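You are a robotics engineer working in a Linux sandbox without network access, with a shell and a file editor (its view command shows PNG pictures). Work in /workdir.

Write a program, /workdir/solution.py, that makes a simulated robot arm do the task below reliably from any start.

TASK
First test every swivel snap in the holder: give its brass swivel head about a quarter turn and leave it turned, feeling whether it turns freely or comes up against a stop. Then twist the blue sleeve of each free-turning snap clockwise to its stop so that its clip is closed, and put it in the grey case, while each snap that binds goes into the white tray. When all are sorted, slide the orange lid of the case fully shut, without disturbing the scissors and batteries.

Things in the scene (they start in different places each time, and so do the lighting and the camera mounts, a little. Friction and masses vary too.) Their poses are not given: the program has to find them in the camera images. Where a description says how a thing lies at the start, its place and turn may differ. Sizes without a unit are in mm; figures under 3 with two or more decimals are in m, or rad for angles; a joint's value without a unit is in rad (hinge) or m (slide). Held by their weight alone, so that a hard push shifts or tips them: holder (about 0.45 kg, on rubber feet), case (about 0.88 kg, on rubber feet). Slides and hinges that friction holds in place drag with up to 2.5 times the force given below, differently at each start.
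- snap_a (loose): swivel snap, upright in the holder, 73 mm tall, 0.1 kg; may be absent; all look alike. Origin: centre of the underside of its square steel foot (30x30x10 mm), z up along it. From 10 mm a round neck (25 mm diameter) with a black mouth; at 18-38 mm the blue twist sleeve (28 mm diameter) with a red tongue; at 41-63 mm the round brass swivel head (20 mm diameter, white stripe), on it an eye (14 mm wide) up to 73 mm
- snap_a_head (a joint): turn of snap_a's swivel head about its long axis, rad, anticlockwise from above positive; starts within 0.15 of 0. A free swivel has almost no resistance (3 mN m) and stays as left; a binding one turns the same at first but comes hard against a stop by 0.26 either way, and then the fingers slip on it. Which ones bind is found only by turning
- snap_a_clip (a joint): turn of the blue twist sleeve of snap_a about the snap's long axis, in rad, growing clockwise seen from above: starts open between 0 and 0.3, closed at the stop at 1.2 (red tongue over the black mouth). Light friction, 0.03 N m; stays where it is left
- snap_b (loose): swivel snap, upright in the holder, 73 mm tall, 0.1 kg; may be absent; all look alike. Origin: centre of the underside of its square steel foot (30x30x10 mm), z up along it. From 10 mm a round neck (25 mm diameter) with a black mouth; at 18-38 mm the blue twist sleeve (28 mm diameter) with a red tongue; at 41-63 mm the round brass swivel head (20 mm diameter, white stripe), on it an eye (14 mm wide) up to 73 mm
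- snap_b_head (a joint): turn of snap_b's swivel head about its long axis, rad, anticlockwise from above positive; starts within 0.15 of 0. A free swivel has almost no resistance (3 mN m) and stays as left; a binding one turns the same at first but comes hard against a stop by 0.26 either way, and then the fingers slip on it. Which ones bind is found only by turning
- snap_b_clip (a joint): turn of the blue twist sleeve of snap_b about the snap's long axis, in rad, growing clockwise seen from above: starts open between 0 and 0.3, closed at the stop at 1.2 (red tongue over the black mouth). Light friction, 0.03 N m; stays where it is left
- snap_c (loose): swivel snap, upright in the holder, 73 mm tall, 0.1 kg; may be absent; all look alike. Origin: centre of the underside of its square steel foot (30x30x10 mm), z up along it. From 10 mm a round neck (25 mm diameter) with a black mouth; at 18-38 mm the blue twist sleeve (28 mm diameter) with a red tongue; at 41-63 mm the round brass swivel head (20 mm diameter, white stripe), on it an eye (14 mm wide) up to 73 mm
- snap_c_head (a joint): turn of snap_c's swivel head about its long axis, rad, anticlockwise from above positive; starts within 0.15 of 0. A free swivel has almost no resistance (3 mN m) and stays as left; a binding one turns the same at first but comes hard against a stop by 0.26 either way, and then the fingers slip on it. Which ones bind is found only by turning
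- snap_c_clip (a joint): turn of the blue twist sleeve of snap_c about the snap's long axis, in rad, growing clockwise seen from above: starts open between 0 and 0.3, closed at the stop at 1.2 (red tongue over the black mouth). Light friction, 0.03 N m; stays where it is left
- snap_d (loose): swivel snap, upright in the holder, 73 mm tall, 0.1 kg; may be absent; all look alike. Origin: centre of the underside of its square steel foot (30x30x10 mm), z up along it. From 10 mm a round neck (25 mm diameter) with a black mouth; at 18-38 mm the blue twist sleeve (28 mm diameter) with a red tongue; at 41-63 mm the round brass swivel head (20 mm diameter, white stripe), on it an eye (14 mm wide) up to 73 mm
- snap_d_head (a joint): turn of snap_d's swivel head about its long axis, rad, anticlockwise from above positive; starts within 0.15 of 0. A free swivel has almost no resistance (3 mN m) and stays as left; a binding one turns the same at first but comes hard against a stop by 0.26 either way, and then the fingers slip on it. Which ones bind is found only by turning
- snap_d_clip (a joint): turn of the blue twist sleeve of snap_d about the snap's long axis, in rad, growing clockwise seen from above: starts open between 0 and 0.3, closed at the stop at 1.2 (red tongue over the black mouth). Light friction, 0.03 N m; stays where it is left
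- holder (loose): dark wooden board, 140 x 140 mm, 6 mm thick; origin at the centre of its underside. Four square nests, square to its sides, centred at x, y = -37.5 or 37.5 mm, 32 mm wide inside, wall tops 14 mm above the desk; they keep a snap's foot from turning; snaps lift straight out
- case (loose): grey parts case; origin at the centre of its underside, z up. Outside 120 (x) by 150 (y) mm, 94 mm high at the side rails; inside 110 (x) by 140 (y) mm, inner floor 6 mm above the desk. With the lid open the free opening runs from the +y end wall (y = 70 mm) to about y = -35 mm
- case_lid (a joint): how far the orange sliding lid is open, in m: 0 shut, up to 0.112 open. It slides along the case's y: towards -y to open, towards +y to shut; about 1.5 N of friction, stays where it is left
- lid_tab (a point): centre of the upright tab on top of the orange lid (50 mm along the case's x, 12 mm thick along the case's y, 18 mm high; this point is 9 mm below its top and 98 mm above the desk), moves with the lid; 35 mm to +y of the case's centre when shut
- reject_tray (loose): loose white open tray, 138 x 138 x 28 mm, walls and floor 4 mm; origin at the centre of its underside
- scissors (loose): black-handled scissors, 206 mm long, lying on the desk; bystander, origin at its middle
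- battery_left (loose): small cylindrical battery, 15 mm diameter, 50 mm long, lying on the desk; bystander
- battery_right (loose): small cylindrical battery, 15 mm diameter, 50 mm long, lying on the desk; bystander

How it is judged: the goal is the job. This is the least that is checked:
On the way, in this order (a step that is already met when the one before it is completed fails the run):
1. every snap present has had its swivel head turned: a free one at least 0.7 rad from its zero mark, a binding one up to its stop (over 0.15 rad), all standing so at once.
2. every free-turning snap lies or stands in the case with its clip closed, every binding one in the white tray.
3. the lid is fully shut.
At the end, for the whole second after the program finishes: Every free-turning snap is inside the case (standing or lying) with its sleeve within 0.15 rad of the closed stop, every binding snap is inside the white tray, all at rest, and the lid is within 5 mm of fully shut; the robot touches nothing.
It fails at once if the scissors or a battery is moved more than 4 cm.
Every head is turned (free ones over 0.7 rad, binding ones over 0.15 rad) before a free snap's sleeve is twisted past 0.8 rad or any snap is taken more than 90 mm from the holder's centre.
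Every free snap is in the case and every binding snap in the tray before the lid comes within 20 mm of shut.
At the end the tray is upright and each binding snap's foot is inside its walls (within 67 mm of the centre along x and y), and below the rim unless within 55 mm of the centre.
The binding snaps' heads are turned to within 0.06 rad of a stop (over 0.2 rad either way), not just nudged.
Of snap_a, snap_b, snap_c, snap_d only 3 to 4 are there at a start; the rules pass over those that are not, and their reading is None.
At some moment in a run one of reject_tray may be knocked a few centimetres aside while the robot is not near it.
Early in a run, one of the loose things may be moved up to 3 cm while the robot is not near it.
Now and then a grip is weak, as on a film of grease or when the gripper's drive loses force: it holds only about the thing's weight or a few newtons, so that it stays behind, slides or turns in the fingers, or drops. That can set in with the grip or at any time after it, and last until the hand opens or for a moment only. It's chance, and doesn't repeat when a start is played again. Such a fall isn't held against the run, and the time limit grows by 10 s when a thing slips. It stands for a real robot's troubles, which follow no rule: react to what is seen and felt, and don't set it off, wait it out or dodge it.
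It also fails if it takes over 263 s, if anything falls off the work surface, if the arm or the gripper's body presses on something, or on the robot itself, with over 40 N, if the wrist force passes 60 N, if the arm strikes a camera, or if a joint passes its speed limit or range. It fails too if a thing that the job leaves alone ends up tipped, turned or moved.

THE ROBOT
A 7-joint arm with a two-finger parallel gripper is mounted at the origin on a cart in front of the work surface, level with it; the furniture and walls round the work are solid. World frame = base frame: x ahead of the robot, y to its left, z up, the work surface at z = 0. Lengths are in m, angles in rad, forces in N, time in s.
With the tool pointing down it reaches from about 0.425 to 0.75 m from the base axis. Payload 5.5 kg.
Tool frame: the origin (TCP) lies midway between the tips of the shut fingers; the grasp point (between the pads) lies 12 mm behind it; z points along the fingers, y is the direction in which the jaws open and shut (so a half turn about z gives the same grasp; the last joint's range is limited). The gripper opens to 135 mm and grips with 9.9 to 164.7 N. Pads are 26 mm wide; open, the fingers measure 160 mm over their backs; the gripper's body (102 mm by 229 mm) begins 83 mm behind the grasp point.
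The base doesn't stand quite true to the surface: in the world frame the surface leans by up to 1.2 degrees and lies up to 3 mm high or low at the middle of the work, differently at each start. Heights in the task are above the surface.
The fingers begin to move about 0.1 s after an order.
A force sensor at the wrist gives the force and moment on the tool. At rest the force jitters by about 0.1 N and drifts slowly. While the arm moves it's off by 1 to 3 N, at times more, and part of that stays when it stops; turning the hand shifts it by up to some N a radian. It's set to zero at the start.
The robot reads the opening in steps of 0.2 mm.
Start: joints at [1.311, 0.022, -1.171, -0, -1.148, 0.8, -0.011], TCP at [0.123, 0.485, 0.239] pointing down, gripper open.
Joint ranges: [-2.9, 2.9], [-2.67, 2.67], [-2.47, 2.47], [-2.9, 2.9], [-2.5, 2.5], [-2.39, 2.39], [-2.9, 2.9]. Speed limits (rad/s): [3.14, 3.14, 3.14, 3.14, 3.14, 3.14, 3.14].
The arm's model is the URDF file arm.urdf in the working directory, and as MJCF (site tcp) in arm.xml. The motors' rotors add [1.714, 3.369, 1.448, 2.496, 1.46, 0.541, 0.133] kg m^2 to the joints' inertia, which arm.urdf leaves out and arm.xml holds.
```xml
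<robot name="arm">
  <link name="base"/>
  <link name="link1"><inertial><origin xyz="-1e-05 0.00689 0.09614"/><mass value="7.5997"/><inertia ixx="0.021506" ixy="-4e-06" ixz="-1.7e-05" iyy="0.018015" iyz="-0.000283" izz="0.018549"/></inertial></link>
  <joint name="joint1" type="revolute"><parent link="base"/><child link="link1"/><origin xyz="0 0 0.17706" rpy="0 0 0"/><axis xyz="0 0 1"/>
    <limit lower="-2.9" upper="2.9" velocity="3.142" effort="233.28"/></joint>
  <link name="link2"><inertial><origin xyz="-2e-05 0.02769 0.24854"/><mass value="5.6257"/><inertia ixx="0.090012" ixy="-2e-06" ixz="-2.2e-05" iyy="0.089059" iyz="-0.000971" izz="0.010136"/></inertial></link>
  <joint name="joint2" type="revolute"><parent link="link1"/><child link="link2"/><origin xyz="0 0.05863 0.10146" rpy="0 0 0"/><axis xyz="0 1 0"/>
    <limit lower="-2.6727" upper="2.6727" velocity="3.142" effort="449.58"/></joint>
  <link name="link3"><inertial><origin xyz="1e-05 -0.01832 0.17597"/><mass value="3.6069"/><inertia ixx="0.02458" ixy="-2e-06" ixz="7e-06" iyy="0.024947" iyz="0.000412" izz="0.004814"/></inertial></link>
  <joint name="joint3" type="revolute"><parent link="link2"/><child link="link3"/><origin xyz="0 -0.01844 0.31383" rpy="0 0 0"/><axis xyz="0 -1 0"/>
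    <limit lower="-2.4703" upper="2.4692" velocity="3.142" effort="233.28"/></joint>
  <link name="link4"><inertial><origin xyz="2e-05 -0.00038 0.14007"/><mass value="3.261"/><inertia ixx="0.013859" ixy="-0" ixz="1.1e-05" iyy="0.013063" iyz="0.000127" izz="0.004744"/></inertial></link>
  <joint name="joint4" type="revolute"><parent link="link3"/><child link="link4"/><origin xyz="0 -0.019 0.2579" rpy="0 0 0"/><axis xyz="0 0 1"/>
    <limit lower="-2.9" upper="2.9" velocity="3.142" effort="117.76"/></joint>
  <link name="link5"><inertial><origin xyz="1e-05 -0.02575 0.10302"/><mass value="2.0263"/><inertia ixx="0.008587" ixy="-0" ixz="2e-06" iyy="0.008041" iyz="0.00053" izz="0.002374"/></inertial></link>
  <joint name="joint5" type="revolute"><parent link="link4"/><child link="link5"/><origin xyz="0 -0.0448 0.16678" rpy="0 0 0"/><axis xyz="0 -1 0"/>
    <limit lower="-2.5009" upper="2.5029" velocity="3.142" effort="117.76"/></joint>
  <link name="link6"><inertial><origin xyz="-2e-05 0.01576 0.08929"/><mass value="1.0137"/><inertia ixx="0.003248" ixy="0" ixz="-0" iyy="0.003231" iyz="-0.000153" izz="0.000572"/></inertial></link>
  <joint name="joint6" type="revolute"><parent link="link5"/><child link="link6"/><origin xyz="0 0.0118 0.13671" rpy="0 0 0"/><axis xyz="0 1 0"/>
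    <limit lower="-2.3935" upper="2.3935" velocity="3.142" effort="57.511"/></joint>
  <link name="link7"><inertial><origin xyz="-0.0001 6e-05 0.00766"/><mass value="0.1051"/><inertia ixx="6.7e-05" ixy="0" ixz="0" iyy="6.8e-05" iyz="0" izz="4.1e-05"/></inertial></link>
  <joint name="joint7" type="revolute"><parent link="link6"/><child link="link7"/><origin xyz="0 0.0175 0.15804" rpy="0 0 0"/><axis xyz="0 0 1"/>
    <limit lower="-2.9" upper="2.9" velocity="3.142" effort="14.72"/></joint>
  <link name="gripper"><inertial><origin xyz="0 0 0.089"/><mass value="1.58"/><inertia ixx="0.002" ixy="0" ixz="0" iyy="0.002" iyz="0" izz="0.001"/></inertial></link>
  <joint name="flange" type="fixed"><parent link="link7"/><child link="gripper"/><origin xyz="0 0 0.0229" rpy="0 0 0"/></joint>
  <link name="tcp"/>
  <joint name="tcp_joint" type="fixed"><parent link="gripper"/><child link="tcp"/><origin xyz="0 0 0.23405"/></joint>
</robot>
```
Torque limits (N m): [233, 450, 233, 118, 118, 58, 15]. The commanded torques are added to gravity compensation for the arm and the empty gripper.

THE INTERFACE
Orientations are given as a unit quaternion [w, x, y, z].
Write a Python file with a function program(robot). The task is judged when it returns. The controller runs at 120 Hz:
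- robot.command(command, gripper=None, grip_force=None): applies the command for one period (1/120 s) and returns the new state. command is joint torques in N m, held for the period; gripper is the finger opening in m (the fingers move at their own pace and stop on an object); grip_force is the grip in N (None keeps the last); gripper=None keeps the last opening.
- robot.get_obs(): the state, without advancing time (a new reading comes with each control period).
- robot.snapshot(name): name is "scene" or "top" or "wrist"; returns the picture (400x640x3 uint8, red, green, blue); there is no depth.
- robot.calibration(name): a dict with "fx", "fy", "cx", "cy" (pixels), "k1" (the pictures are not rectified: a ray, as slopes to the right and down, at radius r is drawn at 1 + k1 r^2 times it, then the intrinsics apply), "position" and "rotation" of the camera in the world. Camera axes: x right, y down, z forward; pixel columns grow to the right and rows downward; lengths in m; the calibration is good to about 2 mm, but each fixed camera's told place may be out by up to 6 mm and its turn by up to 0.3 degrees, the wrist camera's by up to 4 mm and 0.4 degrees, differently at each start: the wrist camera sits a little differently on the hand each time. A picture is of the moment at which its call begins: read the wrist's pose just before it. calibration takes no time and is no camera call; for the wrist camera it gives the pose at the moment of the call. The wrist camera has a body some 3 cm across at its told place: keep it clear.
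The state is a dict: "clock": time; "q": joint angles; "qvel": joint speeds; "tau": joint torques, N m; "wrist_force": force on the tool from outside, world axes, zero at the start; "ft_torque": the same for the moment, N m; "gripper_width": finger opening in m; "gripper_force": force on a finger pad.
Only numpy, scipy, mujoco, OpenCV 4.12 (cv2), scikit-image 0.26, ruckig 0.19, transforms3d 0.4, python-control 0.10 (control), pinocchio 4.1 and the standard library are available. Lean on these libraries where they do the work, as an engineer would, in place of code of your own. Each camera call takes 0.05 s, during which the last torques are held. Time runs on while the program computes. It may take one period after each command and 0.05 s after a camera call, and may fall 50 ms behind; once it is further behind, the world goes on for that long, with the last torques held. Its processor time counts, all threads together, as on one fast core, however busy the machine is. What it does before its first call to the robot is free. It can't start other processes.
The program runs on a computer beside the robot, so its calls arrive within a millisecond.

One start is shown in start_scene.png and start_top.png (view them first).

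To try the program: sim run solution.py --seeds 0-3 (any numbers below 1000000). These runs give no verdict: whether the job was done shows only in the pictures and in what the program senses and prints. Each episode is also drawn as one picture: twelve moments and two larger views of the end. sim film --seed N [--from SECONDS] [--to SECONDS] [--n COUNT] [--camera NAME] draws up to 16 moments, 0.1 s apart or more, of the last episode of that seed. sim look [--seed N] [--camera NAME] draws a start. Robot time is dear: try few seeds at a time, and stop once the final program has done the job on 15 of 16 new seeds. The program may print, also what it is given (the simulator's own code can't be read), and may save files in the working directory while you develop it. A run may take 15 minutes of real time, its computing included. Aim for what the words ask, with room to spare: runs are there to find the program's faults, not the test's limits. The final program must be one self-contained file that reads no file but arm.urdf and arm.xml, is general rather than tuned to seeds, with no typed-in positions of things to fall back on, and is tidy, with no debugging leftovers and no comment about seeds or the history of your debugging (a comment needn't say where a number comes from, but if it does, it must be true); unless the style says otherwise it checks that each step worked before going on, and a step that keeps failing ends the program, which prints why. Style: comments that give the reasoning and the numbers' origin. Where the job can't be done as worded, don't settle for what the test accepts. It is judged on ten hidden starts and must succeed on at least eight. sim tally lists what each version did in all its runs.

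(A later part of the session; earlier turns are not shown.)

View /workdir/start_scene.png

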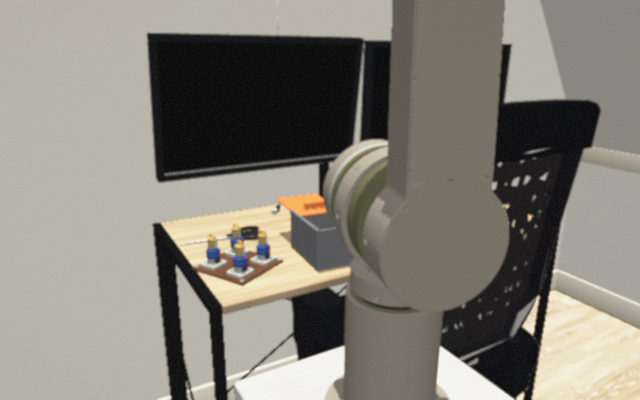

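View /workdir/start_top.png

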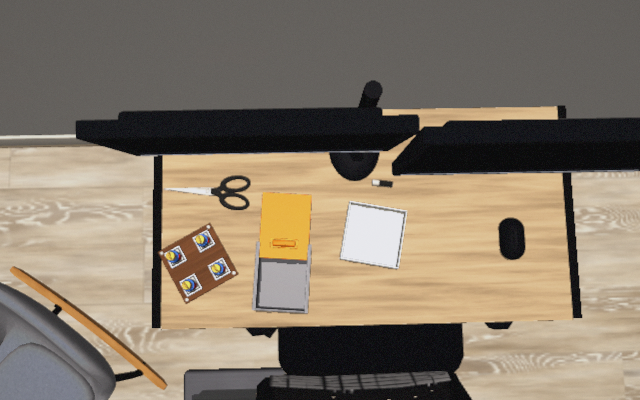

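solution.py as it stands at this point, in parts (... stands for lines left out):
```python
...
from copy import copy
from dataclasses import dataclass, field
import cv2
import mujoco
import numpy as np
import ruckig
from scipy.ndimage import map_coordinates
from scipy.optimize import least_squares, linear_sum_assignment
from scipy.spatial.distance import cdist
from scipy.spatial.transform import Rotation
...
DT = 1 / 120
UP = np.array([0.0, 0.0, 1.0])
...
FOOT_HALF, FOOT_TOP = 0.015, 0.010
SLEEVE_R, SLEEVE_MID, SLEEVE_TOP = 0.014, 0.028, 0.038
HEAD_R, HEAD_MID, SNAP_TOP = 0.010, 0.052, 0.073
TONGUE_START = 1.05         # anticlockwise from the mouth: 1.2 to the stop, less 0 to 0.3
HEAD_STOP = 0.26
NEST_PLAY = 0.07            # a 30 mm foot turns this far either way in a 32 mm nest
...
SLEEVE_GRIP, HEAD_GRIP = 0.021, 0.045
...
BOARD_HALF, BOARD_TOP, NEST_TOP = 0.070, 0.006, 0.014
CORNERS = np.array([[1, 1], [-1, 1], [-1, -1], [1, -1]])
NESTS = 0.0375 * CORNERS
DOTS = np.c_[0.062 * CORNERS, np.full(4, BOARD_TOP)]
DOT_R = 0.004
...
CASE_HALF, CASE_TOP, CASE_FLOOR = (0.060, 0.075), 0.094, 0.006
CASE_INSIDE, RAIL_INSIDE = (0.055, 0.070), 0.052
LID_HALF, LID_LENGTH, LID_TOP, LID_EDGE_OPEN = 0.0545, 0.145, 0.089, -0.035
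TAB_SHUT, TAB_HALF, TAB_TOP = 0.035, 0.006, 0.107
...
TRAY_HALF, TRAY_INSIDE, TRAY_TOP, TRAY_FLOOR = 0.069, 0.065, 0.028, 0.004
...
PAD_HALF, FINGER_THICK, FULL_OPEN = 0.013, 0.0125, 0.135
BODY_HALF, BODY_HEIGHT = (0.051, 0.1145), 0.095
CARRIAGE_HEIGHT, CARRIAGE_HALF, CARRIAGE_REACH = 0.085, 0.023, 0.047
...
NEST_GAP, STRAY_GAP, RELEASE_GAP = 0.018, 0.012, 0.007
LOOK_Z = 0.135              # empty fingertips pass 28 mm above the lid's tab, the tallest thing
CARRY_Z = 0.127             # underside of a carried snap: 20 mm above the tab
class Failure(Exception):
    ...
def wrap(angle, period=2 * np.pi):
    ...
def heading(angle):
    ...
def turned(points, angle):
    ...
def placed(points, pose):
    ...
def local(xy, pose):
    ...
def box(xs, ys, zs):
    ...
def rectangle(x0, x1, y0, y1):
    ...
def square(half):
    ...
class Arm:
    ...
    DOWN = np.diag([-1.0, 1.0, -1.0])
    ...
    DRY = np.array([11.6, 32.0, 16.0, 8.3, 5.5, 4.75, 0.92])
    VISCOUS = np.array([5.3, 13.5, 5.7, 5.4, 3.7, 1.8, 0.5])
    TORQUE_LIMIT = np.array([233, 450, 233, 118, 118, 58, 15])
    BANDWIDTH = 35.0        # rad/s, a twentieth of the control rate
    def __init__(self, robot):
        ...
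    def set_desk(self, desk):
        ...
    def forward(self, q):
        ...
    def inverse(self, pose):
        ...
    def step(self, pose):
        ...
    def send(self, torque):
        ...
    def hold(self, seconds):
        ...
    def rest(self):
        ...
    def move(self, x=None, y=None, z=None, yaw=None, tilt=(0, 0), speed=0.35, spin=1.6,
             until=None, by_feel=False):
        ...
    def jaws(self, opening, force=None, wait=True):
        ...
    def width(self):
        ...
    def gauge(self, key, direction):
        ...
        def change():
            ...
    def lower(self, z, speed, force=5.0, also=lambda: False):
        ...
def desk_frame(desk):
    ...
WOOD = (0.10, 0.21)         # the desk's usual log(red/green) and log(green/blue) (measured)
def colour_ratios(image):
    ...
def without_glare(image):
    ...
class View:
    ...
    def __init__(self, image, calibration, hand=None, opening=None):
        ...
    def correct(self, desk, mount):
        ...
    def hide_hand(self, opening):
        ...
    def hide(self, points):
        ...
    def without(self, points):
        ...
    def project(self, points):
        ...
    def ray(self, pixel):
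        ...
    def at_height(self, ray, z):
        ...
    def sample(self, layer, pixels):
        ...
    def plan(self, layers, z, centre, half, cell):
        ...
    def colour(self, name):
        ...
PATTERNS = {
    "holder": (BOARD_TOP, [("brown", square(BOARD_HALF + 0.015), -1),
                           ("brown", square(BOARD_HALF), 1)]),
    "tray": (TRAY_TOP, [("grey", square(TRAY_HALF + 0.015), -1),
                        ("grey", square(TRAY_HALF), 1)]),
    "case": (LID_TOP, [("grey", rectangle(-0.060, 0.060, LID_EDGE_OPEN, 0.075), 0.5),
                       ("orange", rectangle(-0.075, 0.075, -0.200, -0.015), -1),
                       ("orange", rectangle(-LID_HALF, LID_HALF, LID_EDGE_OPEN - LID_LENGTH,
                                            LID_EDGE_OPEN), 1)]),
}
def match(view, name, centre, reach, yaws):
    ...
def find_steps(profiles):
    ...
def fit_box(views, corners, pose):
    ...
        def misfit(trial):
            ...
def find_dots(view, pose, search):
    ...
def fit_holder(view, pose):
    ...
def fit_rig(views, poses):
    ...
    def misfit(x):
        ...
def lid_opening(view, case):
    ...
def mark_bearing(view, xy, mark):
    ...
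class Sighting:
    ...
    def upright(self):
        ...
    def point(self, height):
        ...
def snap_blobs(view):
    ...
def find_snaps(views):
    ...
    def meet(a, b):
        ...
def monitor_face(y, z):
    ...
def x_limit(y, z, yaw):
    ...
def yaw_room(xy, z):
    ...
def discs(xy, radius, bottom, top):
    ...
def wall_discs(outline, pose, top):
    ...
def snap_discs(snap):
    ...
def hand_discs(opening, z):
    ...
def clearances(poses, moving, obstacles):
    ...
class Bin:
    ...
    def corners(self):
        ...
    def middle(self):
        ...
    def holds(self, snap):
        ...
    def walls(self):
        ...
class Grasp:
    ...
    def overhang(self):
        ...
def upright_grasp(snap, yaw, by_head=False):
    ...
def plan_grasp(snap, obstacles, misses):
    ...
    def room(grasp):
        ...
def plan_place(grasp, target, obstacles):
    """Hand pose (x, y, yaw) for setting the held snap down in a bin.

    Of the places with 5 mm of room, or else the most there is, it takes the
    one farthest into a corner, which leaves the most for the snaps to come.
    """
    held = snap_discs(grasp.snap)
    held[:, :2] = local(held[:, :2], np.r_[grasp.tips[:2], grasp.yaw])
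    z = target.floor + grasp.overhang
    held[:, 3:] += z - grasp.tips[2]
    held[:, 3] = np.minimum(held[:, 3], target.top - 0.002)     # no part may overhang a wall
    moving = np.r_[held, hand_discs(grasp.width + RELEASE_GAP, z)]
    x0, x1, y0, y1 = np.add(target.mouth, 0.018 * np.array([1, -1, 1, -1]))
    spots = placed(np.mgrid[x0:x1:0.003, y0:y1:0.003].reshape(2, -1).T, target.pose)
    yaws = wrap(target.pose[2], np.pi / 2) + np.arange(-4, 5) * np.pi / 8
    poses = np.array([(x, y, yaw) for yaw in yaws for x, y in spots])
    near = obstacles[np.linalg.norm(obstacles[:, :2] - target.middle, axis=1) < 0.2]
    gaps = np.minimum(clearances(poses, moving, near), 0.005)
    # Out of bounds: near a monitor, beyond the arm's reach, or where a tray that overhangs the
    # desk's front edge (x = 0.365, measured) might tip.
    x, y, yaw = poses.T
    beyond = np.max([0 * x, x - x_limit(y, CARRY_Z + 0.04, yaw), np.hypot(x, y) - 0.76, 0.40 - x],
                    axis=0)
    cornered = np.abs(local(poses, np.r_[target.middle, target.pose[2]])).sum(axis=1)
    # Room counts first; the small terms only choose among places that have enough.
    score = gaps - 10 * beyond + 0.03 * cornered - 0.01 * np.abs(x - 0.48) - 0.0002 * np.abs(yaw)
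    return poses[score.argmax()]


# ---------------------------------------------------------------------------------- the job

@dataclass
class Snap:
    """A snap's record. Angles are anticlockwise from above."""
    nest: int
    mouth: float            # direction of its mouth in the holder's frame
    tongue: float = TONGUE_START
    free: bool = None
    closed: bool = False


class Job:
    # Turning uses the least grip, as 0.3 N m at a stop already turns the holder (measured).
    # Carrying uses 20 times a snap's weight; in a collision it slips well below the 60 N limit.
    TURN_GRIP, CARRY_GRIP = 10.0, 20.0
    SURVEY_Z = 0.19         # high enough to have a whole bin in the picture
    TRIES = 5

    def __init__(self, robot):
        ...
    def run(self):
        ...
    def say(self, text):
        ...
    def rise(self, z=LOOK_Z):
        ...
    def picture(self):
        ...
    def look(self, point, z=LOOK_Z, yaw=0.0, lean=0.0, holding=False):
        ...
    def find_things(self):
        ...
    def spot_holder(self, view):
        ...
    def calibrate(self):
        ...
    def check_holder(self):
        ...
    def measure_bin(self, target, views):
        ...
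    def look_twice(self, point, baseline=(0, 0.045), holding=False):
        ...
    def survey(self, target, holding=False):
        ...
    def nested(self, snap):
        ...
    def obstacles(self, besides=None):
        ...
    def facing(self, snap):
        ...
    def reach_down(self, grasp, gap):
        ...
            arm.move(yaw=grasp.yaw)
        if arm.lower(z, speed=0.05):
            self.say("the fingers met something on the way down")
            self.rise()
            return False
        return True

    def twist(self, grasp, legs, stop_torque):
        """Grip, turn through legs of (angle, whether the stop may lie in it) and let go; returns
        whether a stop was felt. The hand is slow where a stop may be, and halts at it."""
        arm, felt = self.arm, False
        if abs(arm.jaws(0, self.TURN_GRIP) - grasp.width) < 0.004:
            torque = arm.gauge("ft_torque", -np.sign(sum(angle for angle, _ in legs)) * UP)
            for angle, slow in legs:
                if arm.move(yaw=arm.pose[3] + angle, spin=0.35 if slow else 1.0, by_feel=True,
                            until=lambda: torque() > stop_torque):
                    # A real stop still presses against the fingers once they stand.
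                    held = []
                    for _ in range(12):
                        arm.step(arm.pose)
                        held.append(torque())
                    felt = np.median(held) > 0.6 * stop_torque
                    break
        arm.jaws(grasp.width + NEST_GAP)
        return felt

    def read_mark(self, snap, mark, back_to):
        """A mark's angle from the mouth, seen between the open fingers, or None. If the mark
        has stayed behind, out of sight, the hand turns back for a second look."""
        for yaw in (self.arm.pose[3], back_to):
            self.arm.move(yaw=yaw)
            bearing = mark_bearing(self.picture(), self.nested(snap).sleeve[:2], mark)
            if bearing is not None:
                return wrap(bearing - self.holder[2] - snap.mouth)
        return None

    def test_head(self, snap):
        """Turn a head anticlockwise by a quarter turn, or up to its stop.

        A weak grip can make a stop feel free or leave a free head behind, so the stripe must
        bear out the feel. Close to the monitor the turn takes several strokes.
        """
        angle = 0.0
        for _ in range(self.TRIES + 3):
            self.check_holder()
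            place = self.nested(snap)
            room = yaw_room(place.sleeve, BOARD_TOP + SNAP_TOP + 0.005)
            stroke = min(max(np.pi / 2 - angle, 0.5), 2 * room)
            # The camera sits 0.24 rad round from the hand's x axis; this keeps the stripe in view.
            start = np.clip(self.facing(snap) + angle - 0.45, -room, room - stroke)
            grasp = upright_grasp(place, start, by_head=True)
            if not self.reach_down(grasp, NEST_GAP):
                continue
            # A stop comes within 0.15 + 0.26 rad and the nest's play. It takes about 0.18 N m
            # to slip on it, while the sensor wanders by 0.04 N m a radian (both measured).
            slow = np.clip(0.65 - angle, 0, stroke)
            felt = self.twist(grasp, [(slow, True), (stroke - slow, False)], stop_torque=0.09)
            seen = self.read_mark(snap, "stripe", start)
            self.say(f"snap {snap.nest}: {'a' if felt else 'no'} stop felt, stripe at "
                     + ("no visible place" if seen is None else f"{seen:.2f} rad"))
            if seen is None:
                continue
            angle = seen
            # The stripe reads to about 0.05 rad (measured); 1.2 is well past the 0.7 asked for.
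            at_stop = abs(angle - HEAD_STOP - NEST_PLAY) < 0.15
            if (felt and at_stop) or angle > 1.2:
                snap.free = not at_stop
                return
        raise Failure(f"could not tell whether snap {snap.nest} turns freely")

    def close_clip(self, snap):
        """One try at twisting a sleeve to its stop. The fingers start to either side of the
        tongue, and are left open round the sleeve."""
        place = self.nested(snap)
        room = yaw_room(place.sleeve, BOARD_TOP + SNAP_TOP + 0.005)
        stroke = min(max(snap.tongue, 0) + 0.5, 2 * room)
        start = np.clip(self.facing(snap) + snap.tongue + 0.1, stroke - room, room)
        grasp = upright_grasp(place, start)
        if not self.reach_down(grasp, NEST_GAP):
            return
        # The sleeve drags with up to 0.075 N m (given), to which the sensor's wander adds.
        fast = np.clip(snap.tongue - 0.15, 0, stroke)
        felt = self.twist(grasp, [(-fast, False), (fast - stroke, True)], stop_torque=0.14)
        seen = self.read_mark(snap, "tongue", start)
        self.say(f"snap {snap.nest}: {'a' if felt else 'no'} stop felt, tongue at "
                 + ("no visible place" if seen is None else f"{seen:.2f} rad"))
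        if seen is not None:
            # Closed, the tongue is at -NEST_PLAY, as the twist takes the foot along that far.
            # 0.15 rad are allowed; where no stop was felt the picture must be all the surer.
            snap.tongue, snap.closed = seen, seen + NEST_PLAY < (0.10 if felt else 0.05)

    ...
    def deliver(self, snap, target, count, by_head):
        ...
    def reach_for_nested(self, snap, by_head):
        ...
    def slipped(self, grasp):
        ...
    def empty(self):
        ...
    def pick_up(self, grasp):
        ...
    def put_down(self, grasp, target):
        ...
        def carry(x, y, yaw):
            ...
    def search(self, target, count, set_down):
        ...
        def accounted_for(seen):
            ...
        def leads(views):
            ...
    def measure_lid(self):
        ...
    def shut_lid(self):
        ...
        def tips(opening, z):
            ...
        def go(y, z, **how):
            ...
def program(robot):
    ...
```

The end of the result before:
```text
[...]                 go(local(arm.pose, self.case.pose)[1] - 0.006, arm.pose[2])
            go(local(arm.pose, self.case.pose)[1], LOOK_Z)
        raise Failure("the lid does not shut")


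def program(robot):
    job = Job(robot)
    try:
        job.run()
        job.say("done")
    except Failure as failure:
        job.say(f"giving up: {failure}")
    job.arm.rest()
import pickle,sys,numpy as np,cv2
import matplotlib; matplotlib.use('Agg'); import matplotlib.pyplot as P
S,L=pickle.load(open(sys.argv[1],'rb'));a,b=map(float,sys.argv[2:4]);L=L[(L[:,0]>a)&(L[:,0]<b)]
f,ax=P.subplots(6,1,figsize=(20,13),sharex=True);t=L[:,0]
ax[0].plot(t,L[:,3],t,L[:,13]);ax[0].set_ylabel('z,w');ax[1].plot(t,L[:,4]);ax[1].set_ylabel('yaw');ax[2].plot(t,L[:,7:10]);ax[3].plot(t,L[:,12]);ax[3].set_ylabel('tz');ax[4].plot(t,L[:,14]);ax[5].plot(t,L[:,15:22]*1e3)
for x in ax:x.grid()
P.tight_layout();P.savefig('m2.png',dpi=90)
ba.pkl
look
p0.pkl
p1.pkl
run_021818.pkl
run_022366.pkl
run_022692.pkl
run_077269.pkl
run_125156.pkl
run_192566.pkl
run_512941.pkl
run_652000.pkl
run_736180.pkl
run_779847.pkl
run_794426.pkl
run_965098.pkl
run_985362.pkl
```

```bash
cd /workdir; cp solution.py dev/solution_v10.py; mkdir -p d; cat solution.py dev/hook.py > dev.py; sim run dev.py --seeds 1010; sim tally | tail -1; sed -n 1130,1142p solution.py
```

```bash
cd /workdir; cat > dev/tw.py <<'E'
import pickle,sys,glob,numpy as np
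import matplotlib; matplotlib.use('Agg'); import matplotlib.pyplot as P
segs=[]
for f in sys.argv[2:]:
    try: S,L=pickle.load(open(f,'rb'))
    except Exception: continue
    zz={'s':0.027,'h':0.051}[sys.argv[1]]; ww={'s':0.028,'h':0.02}[sys.argv[1]]
    m=(abs(L[:,3]-zz)<0.001)&(abs(L[:,13]-ww)<0.003)
    i=np.flatnonzero(m)
    for g in np.split(i,np.flatnonzero(np.diff(i)>5)+1):
        if len(g)>30 and np.ptp(L[g,4])>0.05: segs.append((f[-10:-4],L[max(g[0]-100,0):g[-1]+100],100,len(g)))
n=len(segs);c=4;r=(n+c-1)//c
f,ax=P.subplots(r,c,figsize=(20,2.6*r),squeeze=False)
for a,(nm,L,o,k) in zip(ax.flat,segs):
    z=L[o+20:o+32,12].mean()
    a.plot(L[:,0],L[:,12]-z,lw=.8);a.set_title(nm+' yaw %.2f'%L[o,4],fontsize=9);a.grid();a.set_ylim(-.25,.3)
    b=a.twinx();b.plot(L[:,0],L[:,4]-L[o,4],'r',lw=.6)
P.tight_layout();P.savefig('m2.png',dpi=85)
E
python dev/tw.py s d/run_*.pkl dev/d/run_*.pkl
```

View /workdir/m2.png

```text
seed 1010: ran (123.53 s, 1.18 s of it while the program computed)
  peaks (forces smoothed over 0.04 s; joint_speed as a share of its limit): {'wrist_N': 10.45, 'joint_speed': 0.58}
  printed:
       7.5 s  snaps in nests [0, 1, 2, 3]
      15.3 s  snap 0: no stop felt, stripe at 1.46 rad
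      24.4 s  snap 1: no stop felt, stripe at 1.65 rad
      31.2 s  snap 2: a stop felt, stripe at 0.35 rad
      37.9 s  snap 3: a stop felt, stripe at 0.34 rad
      61.5 s  snap 2 is in the tray
      77.8 s  snap 3 is in the tray
      87.0 s  snap 0: a stop felt, tongue at -0.01 rad
      96.3 s  snap 0 is in the case
     104.5 s  snap 1: no stop felt, tongue at -0.03 rad
     113.4 s  snap 1 is in the case
     114.3 s  the lid is 104.2 mm open
     122.1 s  the lid is 0.8 mm open
     122.1 s  done
    holder [ 0.5174 -0.0112  0.2013] case [ 0.4689 -0.2276  1.4583] tray [ 0.4291 -0.4922  0.1264] desk [ 0.0036 -0.0061  0.0005] mount [-0.0015 -0.0011 -0.0035  0.0013  0.     -0.001 ] fr [1.06 1.03 1.08 1.03 1.42 1.02 1.05]
    d/run_504486.pkl
seed 1010 drawn, picture: /workdir/pics/film_40_1010.png
1 run
version 11, dev.py: 1 runs, on seeds 1010; peak wrist force 10 N, highest fall 0 mm, largest shift of a thing to be left alone 0 mm
    def test_head(self, snap):
        """Turn a head anticlockwise by a quarter turn, or up to its stop.

        A weak grip can make a stop feel free or leave a free head behind, so the stripe must
        bear out the feel. Close to the monitor the turn takes several strokes.
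        """
        angle = 0.0
        for _ in range(self.TRIES + 3):
            self.check_holder()
            place = self.nested(snap)
            room = yaw_room(place.sleeve, BOARD_TOP + SNAP_TOP + 0.005)
            stroke = min(max(np.pi / 2 - angle, 0.5), 2 * room)
            # The camera sits 0.24 rad round from the hand's x axis; this keeps the stripe in view.
```

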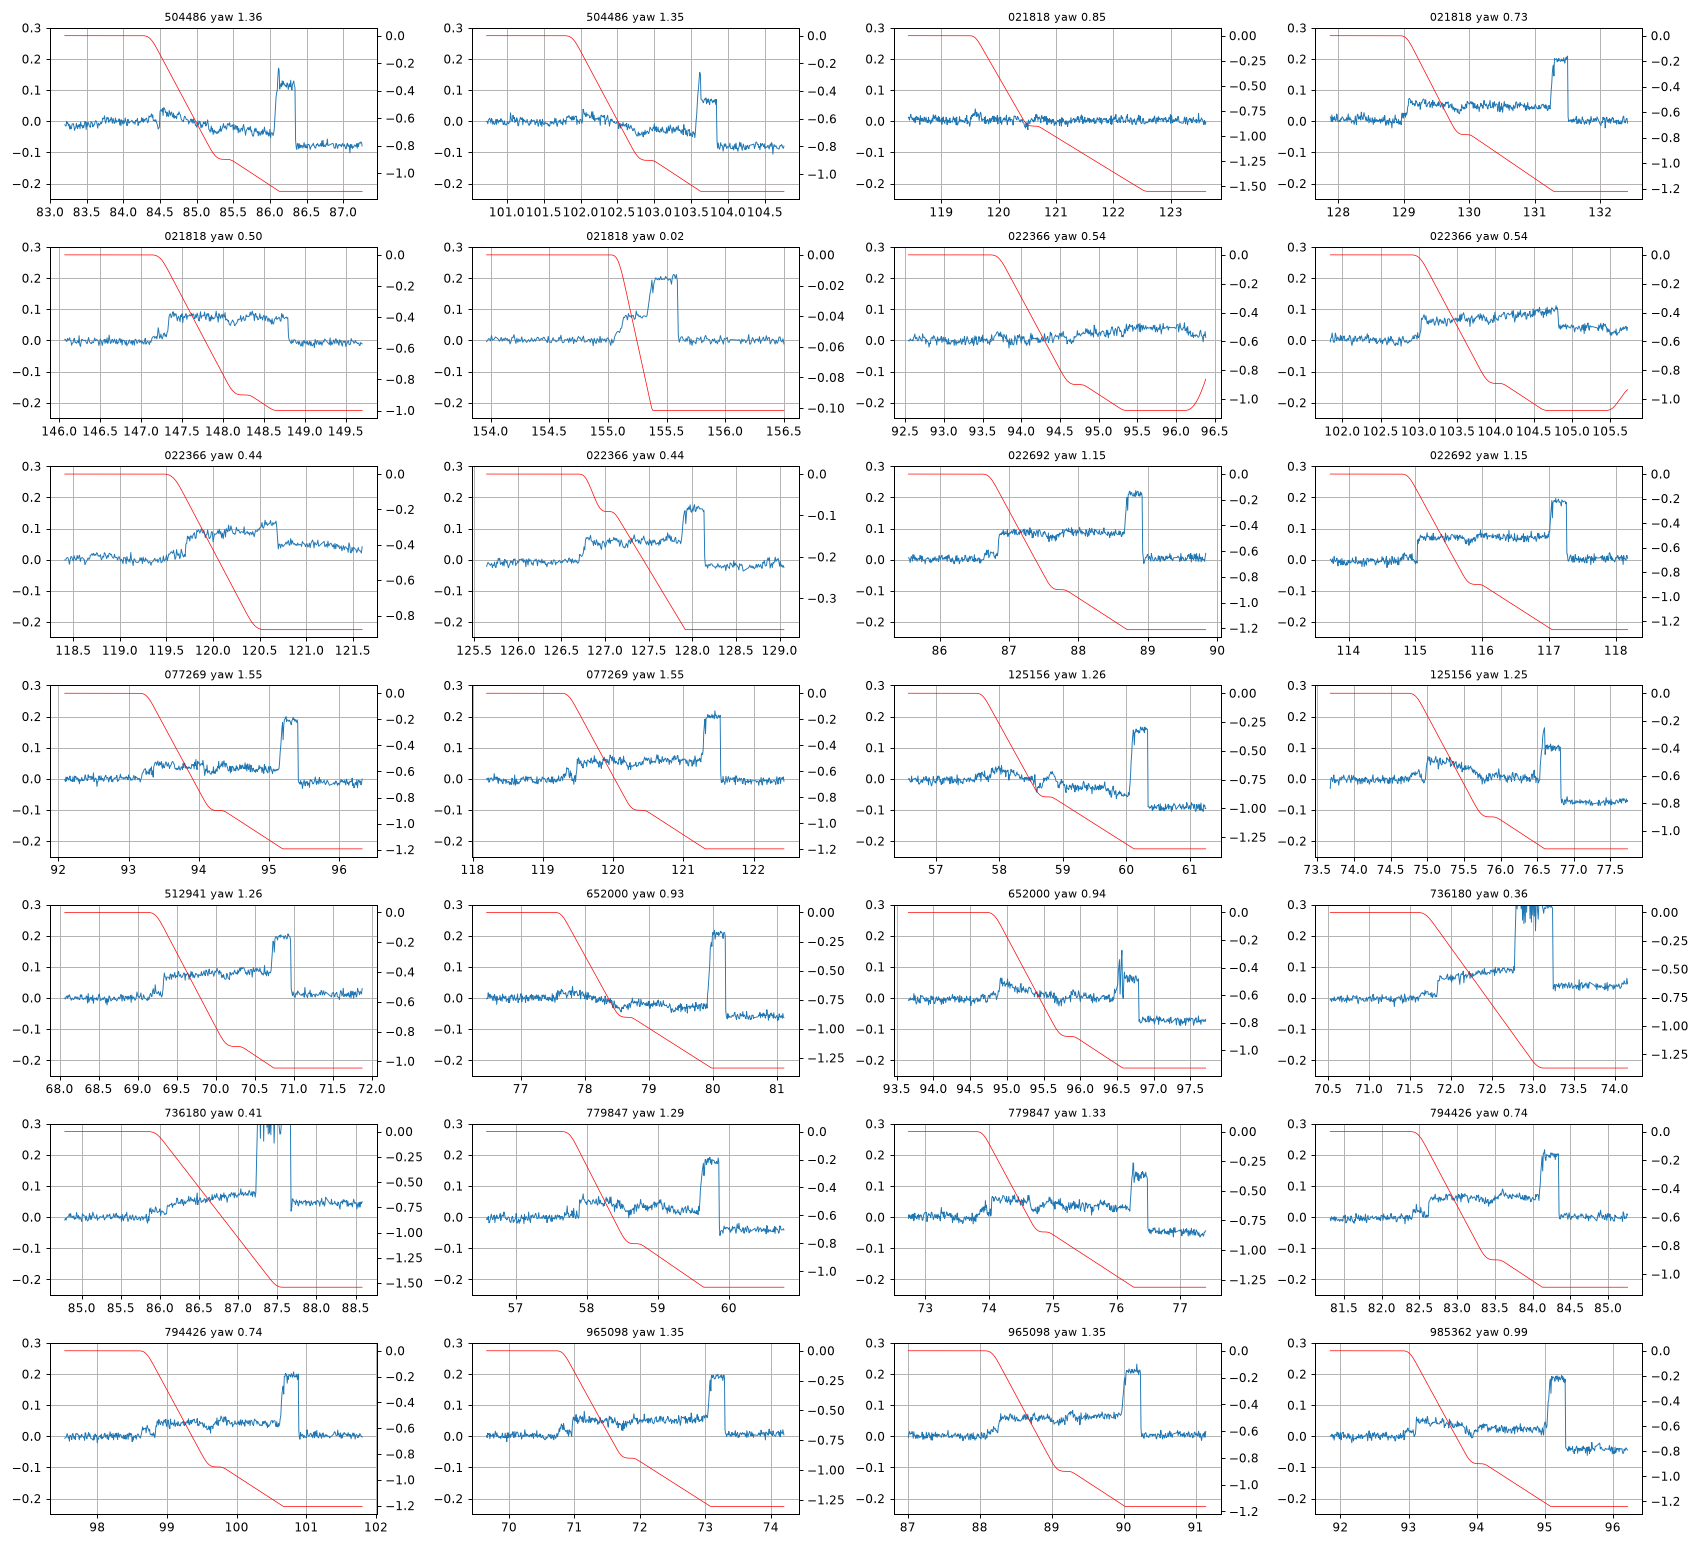

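```bash
cd /workdir; cat > dev/tw2.py <<'E'
import pickle,sys,glob,numpy as np
for kind,zz,ww,sg,drag in (('s',0.027,0.028,1,0.075),('h',0.051,0.02,-1,0.02)):
  for f in sorted(glob.glob('d/run*pkl')+glob.glob('dev/d/run*pkl')):
    S,L=pickle.load(open(f,'rb'))
    m=(abs(L[:,3]-zz)<0.001)&(abs(L[:,13]-ww)<0.003)
    i=np.flatnonzero(m)
    for g in np.split(i,np.flatnonzero(np.diff(i)>5)+1):
        if not(len(g)>30 and np.ptp(L[g,4])>0.05): continue
        a=abs(L[g,4]-L[g[0],4]);k=np.argmax(a>1e-6);t=sg*L[g,12];z=t[k-8:k].mean()
        e=np.argmax(a>a.max()-1e-6)
        log=[];hit=None;J=[]
        for j in range(k,e+1):
            v=t[j-1:j+1].mean()-z;log.append((a[j],v))
            ear=[y for x,y in log if max(0.2,a[j]-0.15)<x<a[j]-0.04]
            lev=np.median(ear) if len(ear)>5 else drag
            J.append(v-lev)
            if hit is None and v>lev+0.06: hit=a[j]
        pre=[x for x,(b,_) in zip(J,log) if b<(hit or 9)-0.03]
        print(kind,f[-10:-4],'end %.3f'%a[e],'hit',None if hit is None else round(hit,3),'max before %.3f'%max(pre,default=0),'max %.3f'%max(J))
E
python dev/tw2.py
```

```text
s 504486 end 1.133 hit 1.117 max before 0.014 max 0.202
s 504486 end 1.124 hit 1.109 max before 0.015 max 0.182
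s 021818 end 1.550 hit None max before 0.021 max 0.021
s 021818 end 1.222 hit 1.212 max before 0.018 max 0.132
s 021818 end 1.000 hit None max before 0.024 max 0.024
s 021818 end 0.102 hit 0.098 max before 0.011 max 0.102
s 022366 end 1.080 hit None max before 0.030 max 0.030
s 022366 end 1.080 hit None max before 0.020 max 0.020
s 022366 end 0.880 hit None max before 0.033 max 0.033
s 022366 end 0.376 hit 0.369 max before 0.024 max 0.095
s 022692 end 1.212 hit 1.208 max before 0.020 max 0.108
s 022692 end 1.270 hit 1.266 max before 0.017 max 0.108
s 077269 end 1.194 hit 1.184 max before 0.017 max 0.142
s 077269 end 1.197 hit 1.19 max before 0.026 max 0.124
s 125156 end 1.352 hit 1.336 max before 0.026 max 0.198
s 125156 end 1.133 hit 1.117 max before 0.019 max 0.156
s 512941 end 1.045 hit 1.042 max before 0.015 max 0.096
s 652000 end 1.337 hit 1.322 max before 0.022 max 0.212
s 652000 end 1.130 hit 1.109 max before 0.020 max 0.138
s 736180 end 1.372 hit 1.104 max before 0.015 max 0.231
s 736180 end 1.541 hit 1.295 max before 0.015 max 0.291
s 779847 end 1.114 hit 1.102 max before 0.021 max 0.147
s 779847 end 1.313 hit 1.303 max before 0.029 max 0.142
s 794426 end 1.092 hit 1.088 max before 0.028 max 0.119
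s 794426 end 1.206 hit 1.199 max before 0.026 max 0.120
s 965098 end 1.305 hit 1.298 max before 0.021 max 0.120
s 965098 end 1.162 hit 1.155 max before 0.025 max 0.120
s 985362 end 1.241 hit 1.228 max before 0.017 max 0.158
h 504486 end 1.571 hit None max before 0.021 max 0.021
h 504486 end 1.571 hit None max before 0.024 max 0.024
h 504486 end 0.233 hit 0.229 max before 0.001 max 0.085
h 504486 end 0.379 hit 0.372 max before 0.012 max 0.112
h 021818 end 0.500 hit None max before 0.018 max 0.018
h 021818 end 0.370 hit 0.363 max before 0.012 max 0.103
h 021818 end 1.571 hit None max before 0.016 max 0.016
h 021818 end 1.318 hit None max before 0.018 max 0.018
h 021818 end 0.285 hit 0.273 max before -0.003 max 0.132
h 021818 end 1.000 hit None max before 0.026 max 0.026
h 021818 end 0.590 hit None max before 0.019 max 0.019
h 022366 end 1.080 hit None max before 0.026 max 0.026
h 022366 end 1.080 hit None max before 0.021 max 0.021
h 022366 end 1.571 hit None max before 0.030 max 0.030
h 022366 end 0.384 hit 0.381 max before 0.016 max 0.086
h 022366 end 0.900 hit None max before 0.032 max 0.032
h 022366 end 0.627 hit None max before 0.017 max 0.017
h 022692 end 1.571 hit None max before 0.030 max 0.030
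h 022692 end 0.294 hit 0.287 max before -0.004 max 0.095
h 022692 end 1.571 hit None max before 0.020 max 0.020
h 022692 end 0.320 hit 0.311 max before 0.012 max 0.104
h 077269 end 0.314 hit 0.305 max before 0.007 max 0.118
h 077269 end 0.201 hit 0.194 max before -0.003 max 0.097
h 077269 end 1.571 hit None max before 0.034 max 0.034
h 077269 end 1.571 hit None max before 0.020 max 0.020
h 125156 end 0.259 hit 0.255 max before 0.002 max 0.133
h 125156 end 1.571 hit None max before 0.013 max 0.013
h 125156 end 1.571 hit None max before 0.025 max 0.025
h 192566 end 1.571 hit None max before 0.028 max 0.028
h 192566 end 0.425 hit 0.416 max before 0.010 max 0.110
h 192566 end 0.379 hit 0.369 max before 0.011 max 0.119
h 192566 end 1.571 hit None max before 0.020 max 0.020
h 512941 end 0.250 hit 0.244 max before 0.008 max 0.085
h 512941 end 0.239 hit 0.232 max before 0.001 max 0.103
h 512941 end 1.571 hit None max before 0.019 max 0.019
h 652000 end 0.215 hit 0.209 max before 0.002 max 0.094
h 652000 end 1.571 hit None max before 0.018 max 0.018
h 652000 end 0.422 hit 0.413 max before 0.010 max 0.108
h 652000 end 1.571 hit None max before 0.023 max 0.023
h 736180 end 0.830 hit 0.495 max before 0.018 max 0.254
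h 736180 end 1.571 hit None max before 0.017 max 0.017
h 736180 end 0.830 hit 0.404 max before 0.009 max 0.256
h 736180 end 1.571 hit None max before 0.021 max 0.021
h 779847 end 0.352 hit 0.346 max before 0.006 max 0.106
h 779847 end 1.571 hit None max before 0.018 max 0.018
h 779847 end 1.571 hit None max before 0.019 max 0.019
h 794426 end 1.571 hit None max before 0.019 max 0.019
h 794426 end 1.571 hit None max before 0.020 max 0.020
h 794426 end 0.402 hit 0.395 max before 0.013 max 0.120
h 794426 end 0.487 hit 0.48 max before 0.010 max 0.102
h 965098 end 0.452 hit 0.448 max before 0.016 max 0.088
h 965098 end 1.571 hit None max before 0.023 max 0.023
h 965098 end 1.571 hit None max before 0.022 max 0.022
h 985362 end 1.571 hit None max before 0.021 max 0.021
h 985362 end 0.344 hit 0.334 max before 0.012 max 0.110
h 985362 end 0.256 hit 0.252 max before -0.002 max 0.093
h 985362 end 1.571 hit None max before 0.029 max 0.029
```

```bash
cd /workdir; cat > /tmp/e.py <<'E'
s=open('solution.py').read()
def rep(a,b):
    global s
    assert s.count(a)==1,a
    s=s.replace(a,b)
i=s.index("    def twist(self");j=s.index("    def read_mark(")
s=s[:i]+'''    def twist(self, grasp, legs, drag):
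        """Grip, turn through legs of (angle, whether the stop may lie in it) and let go; returns
        whether a stop was felt. The hand is slow where a stop may be, and halts at it.

        The sensor's zero wanders by up to 0.08 N m a radian, and a nearly empty holder turns at
        about 0.15 N m, so no fixed threshold will do. A stop is a jump over the torque just
        before it: 0.085 N m or more, while other jumps stay under 0.035 (all measured).
        """
        arm, felt, jump = self.arm, False, 0.06
        start, log, level = arm.pose[3], [], drag

        def at_stop():
            nonlocal level
            angle = abs(arm.pose[3] - start)
            log.append((angle, torque()))
            # The drag sets in within 0.2 rad, once the foot has crossed the nest's play. Until
            # then the level is the most that the drag can be.
            before = [value for at, value in log if max(angle - 0.15, 0.2) < at < angle - 0.04]
            if len(before) > 5:
                level = np.median(before)
            return log[-1][1] > level + jump

        if abs(arm.jaws(0, self.TURN_GRIP) - grasp.width) < 0.004:
            torque = arm.gauge("ft_torque", -np.sign(sum(angle for angle, _ in legs)) * UP)
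            for angle, slow in legs:
                if arm.move(yaw=arm.pose[3] + angle, spin=0.35 if slow else 1.0, by_feel=True,
                            until=at_stop):
                    # A real stop still presses against the fingers once they stand.
                    held = []
                    for _ in range(12):
                        arm.step(arm.pose)
                        held.append(torque())
                    felt = np.median(held) > level + jump / 2
                    break
        arm.jaws(grasp.width + NEST_GAP)
        return felt

'''+s[j:]
rep('''            # A stop comes within 0.15 + 0.26 rad and the nest's play. It takes about 0.18 N m
            # to slip on it, while the sensor wanders by 0.04 N m a radian (both measured).
''','''            # A stop comes within 0.15 + 0.26 rad and the nest's play. The head hardly drags;
            # the 0.02 N m are for the sensor's wander at the start of the turn.
''')
rep("stop_torque=0.09)","drag=0.02)")
rep('''        stroke = min(max(snap.tongue, 0) + 0.5, 2 * room)
''','''        stroke = min(max(snap.tongue, 0) + 0.4, 2 * room)
''')
rep('''        # The sleeve drags with up to 0.075 N m (given), to which the sensor's wander adds.
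        fast = np.clip(snap.tongue - 0.15, 0, stroke)
        felt = self.twist(grasp, [(-fast, False), (fast - stroke, True)], stop_torque=0.14)
''','''        # The stroke ends 0.15 rad past where the picture puts the stop, so that the holder is not
        # dragged far should the stop go unfelt.
        if (seen := self.read_mark(snap, "tongue", start)) is not None:
            snap.tongue, stroke = seen, np.clip(seen + NEST_PLAY + 0.15, 0.1, stroke)
        fast = np.clip(snap.tongue - 0.15, 0, stroke)
        # The sleeve drags with up to 0.075 N m (given).
        felt = self.twist(grasp, [(-fast, False), (fast - stroke, True)], drag=0.075)
''')
rep('''    # Turning uses the least grip, as 0.3 N m at a stop already turns the holder (measured).
''','''    # Turning uses the least grip, as a small torque at a stop already turns the holder.
''')
open('solution.py','w').write(s)
E
python /tmp/e.py; awk 'length>100' solution.py
cat solution.py dev/hook.py > dev.py; cat >> dev.py <<'E'
_tw=Job.twist
def _t(self,g,legs,drag):
    y=self.arm.pose[3];r=_tw(self,g,legs,drag)
    if drag>0.05: print('   legs',[round(float(a),2) for a,_ in legs],'total %.2f travelled %.2f'%(-sum(a for a,_ in legs),abs(self.arm.pose[3]-y)))
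    return r
Job.twist=_t
E
rm d/*; sim run dev.py --seeds 1010,20,23; sim tally | tail -1;  python dev/tw.py s d/run_*.pkl
```

```text
seed 1010: ran (124.21 s, 1.48 s of it while the program computed)
  peaks (forces smoothed over 0.04 s; joint_speed as a share of its limit): {'wrist_N': 10.75, 'joint_speed': 0.58}
  printed:
       7.6 s  snaps in nests [0, 1, 2, 3]
      15.4 s  snap 0: no stop felt, stripe at 1.47 rad
      24.6 s  snap 1: no stop felt, stripe at 1.64 rad
      31.4 s  snap 2: a stop felt, stripe at 0.35 rad
      38.0 s  snap 3: a stop felt, stripe at 0.34 rad
      61.8 s  snap 2 is in the tray
      78.1 s  snap 3 is in the tray
       legs [-0.89, -0.37] total 1.26 travelled 1.12
      87.5 s  snap 0: a stop felt, tongue at -0.02 rad
      96.8 s  snap 0 is in the case
       legs [-0.89, -0.37] total 1.26 travelled 1.12
     105.2 s  snap 1: a stop felt, tongue at -0.02 rad
     114.1 s  snap 1 is in the case
     115.0 s  the lid is 104.2 mm open
     122.8 s  the lid is 0.8 mm open
     122.8 s  done
    holder [ 0.5177 -0.0113  0.2085] case [ 0.4688 -0.2276  1.4583] tray [ 0.4291 -0.4922  0.1266] desk [ 0.0034 -0.0063  0.0004] mount [-0.0015 -0.0011 -0.0035  0.0013 -0.0001 -0.0011] fr [1.06 1.03 1.08 1.03 1.42 1.02 1.05]
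    d/run_504486.pkl
seed 20: ran (120.28 s, 1.2 s of it while the program computed)
  peaks (forces smoothed over 0.04 s; joint_speed as a share of its limit): {'wrist_N': 11.09, 'joint_speed': 0.62}
  printed:
       7.5 s  snaps in nests [0, 1, 2, 3]
      13.0 s  snap 0: a stop felt, stripe at 0.37 rad
      21.8 s  snap 1: no stop felt, stripe at 1.52 rad
      29.0 s  snap 2: a stop felt, stripe at 0.32 rad
      37.7 s  snap 3: no stop felt, stripe at 1.62 rad
      59.2 s  snap 0 is in the tray
      75.0 s  snap 2 is in the tray
       legs [-1.06, -0.37] total 1.43 travelled 1.32
      83.8 s  snap 1: a stop felt, tongue at -0.07 rad
      93.1 s  snap 1 is in the case
       legs [-0.87, -0.37] total 1.24 travelled 1.13
     101.3 s  snap 3: a stop felt, tongue at -0.05 rad
     110.0 s  snap 3 is in the case
     110.8 s  the lid is 109.8 mm open
     118.9 s  the lid is 0.3 mm open
     118.9 s  done
    holder [ 0.5019 -0.1333 -0.2151] case [ 0.4631 -0.3521  1.5108] tray [ 0.4844 -0.5152 -0.2411] desk [-0.0144 -0.0119 -0.0078] mount [-0.0032  0.0004 -0.0001  0.0102 -0.0004 -0.0006] fr [1.07 1.05 1.08 1.05 1.19 1.03 1.05]
    d/run_652000.pkl
seed 23: ran (98.68 s, 0.87 s of it while the program computed)
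  peaks (forces smoothed over 0.04 s; joint_speed as a share of its limit): {'wrist_N': 11.86, 'joint_speed': 0.58}
  printed:
       7.1 s  snaps in nests [0, 2, 3]
      15.0 s  snap 0: no stop felt, stripe at 1.68 rad
      22.3 s  snap 2: a stop felt, stripe at 0.30 rad
      30.8 s  snap 3: no stop felt, stripe at 1.62 rad
      53.8 s  snap 2 is in the tray
       legs [-0.96, -0.37] total 1.33 travelled 1.24
      62.8 s  snap 0: a stop felt, tongue at -0.08 rad
      71.7 s  snap 0 is in the case
       legs [-0.96, -0.37] total 1.33 travelled 1.24
      80.0 s  snap 3: a stop felt, tongue at -0.07 rad
      88.4 s  snap 3 is in the case
      89.3 s  the lid is 109.4 mm open
      97.3 s  the lid is 0.8 mm open
      97.3 s  done
    holder [ 0.5389 -0.0046  0.0933] case [ 0.459  -0.1706  1.6066] tray [ 0.4186 -0.3655  0.3824] desk [-0.0093 -0.0059 -0.002 ] mount [-0.0003  0.0005  0.0024  0.0044 -0.0046 -0.0013] fr [1.04 1.01 1.08 1.04 1.42 1.01 1.05]
    d/run_022366.pkl
seed 20 drawn, picture: /workdir/pics/film_43_20.png
seed 23 drawn, picture: /workdir/pics/film_43_23.png
seed 1010 drawn, picture: /workdir/pics/film_43_1010.png
3 run
The program as it stands hasn't run.
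```

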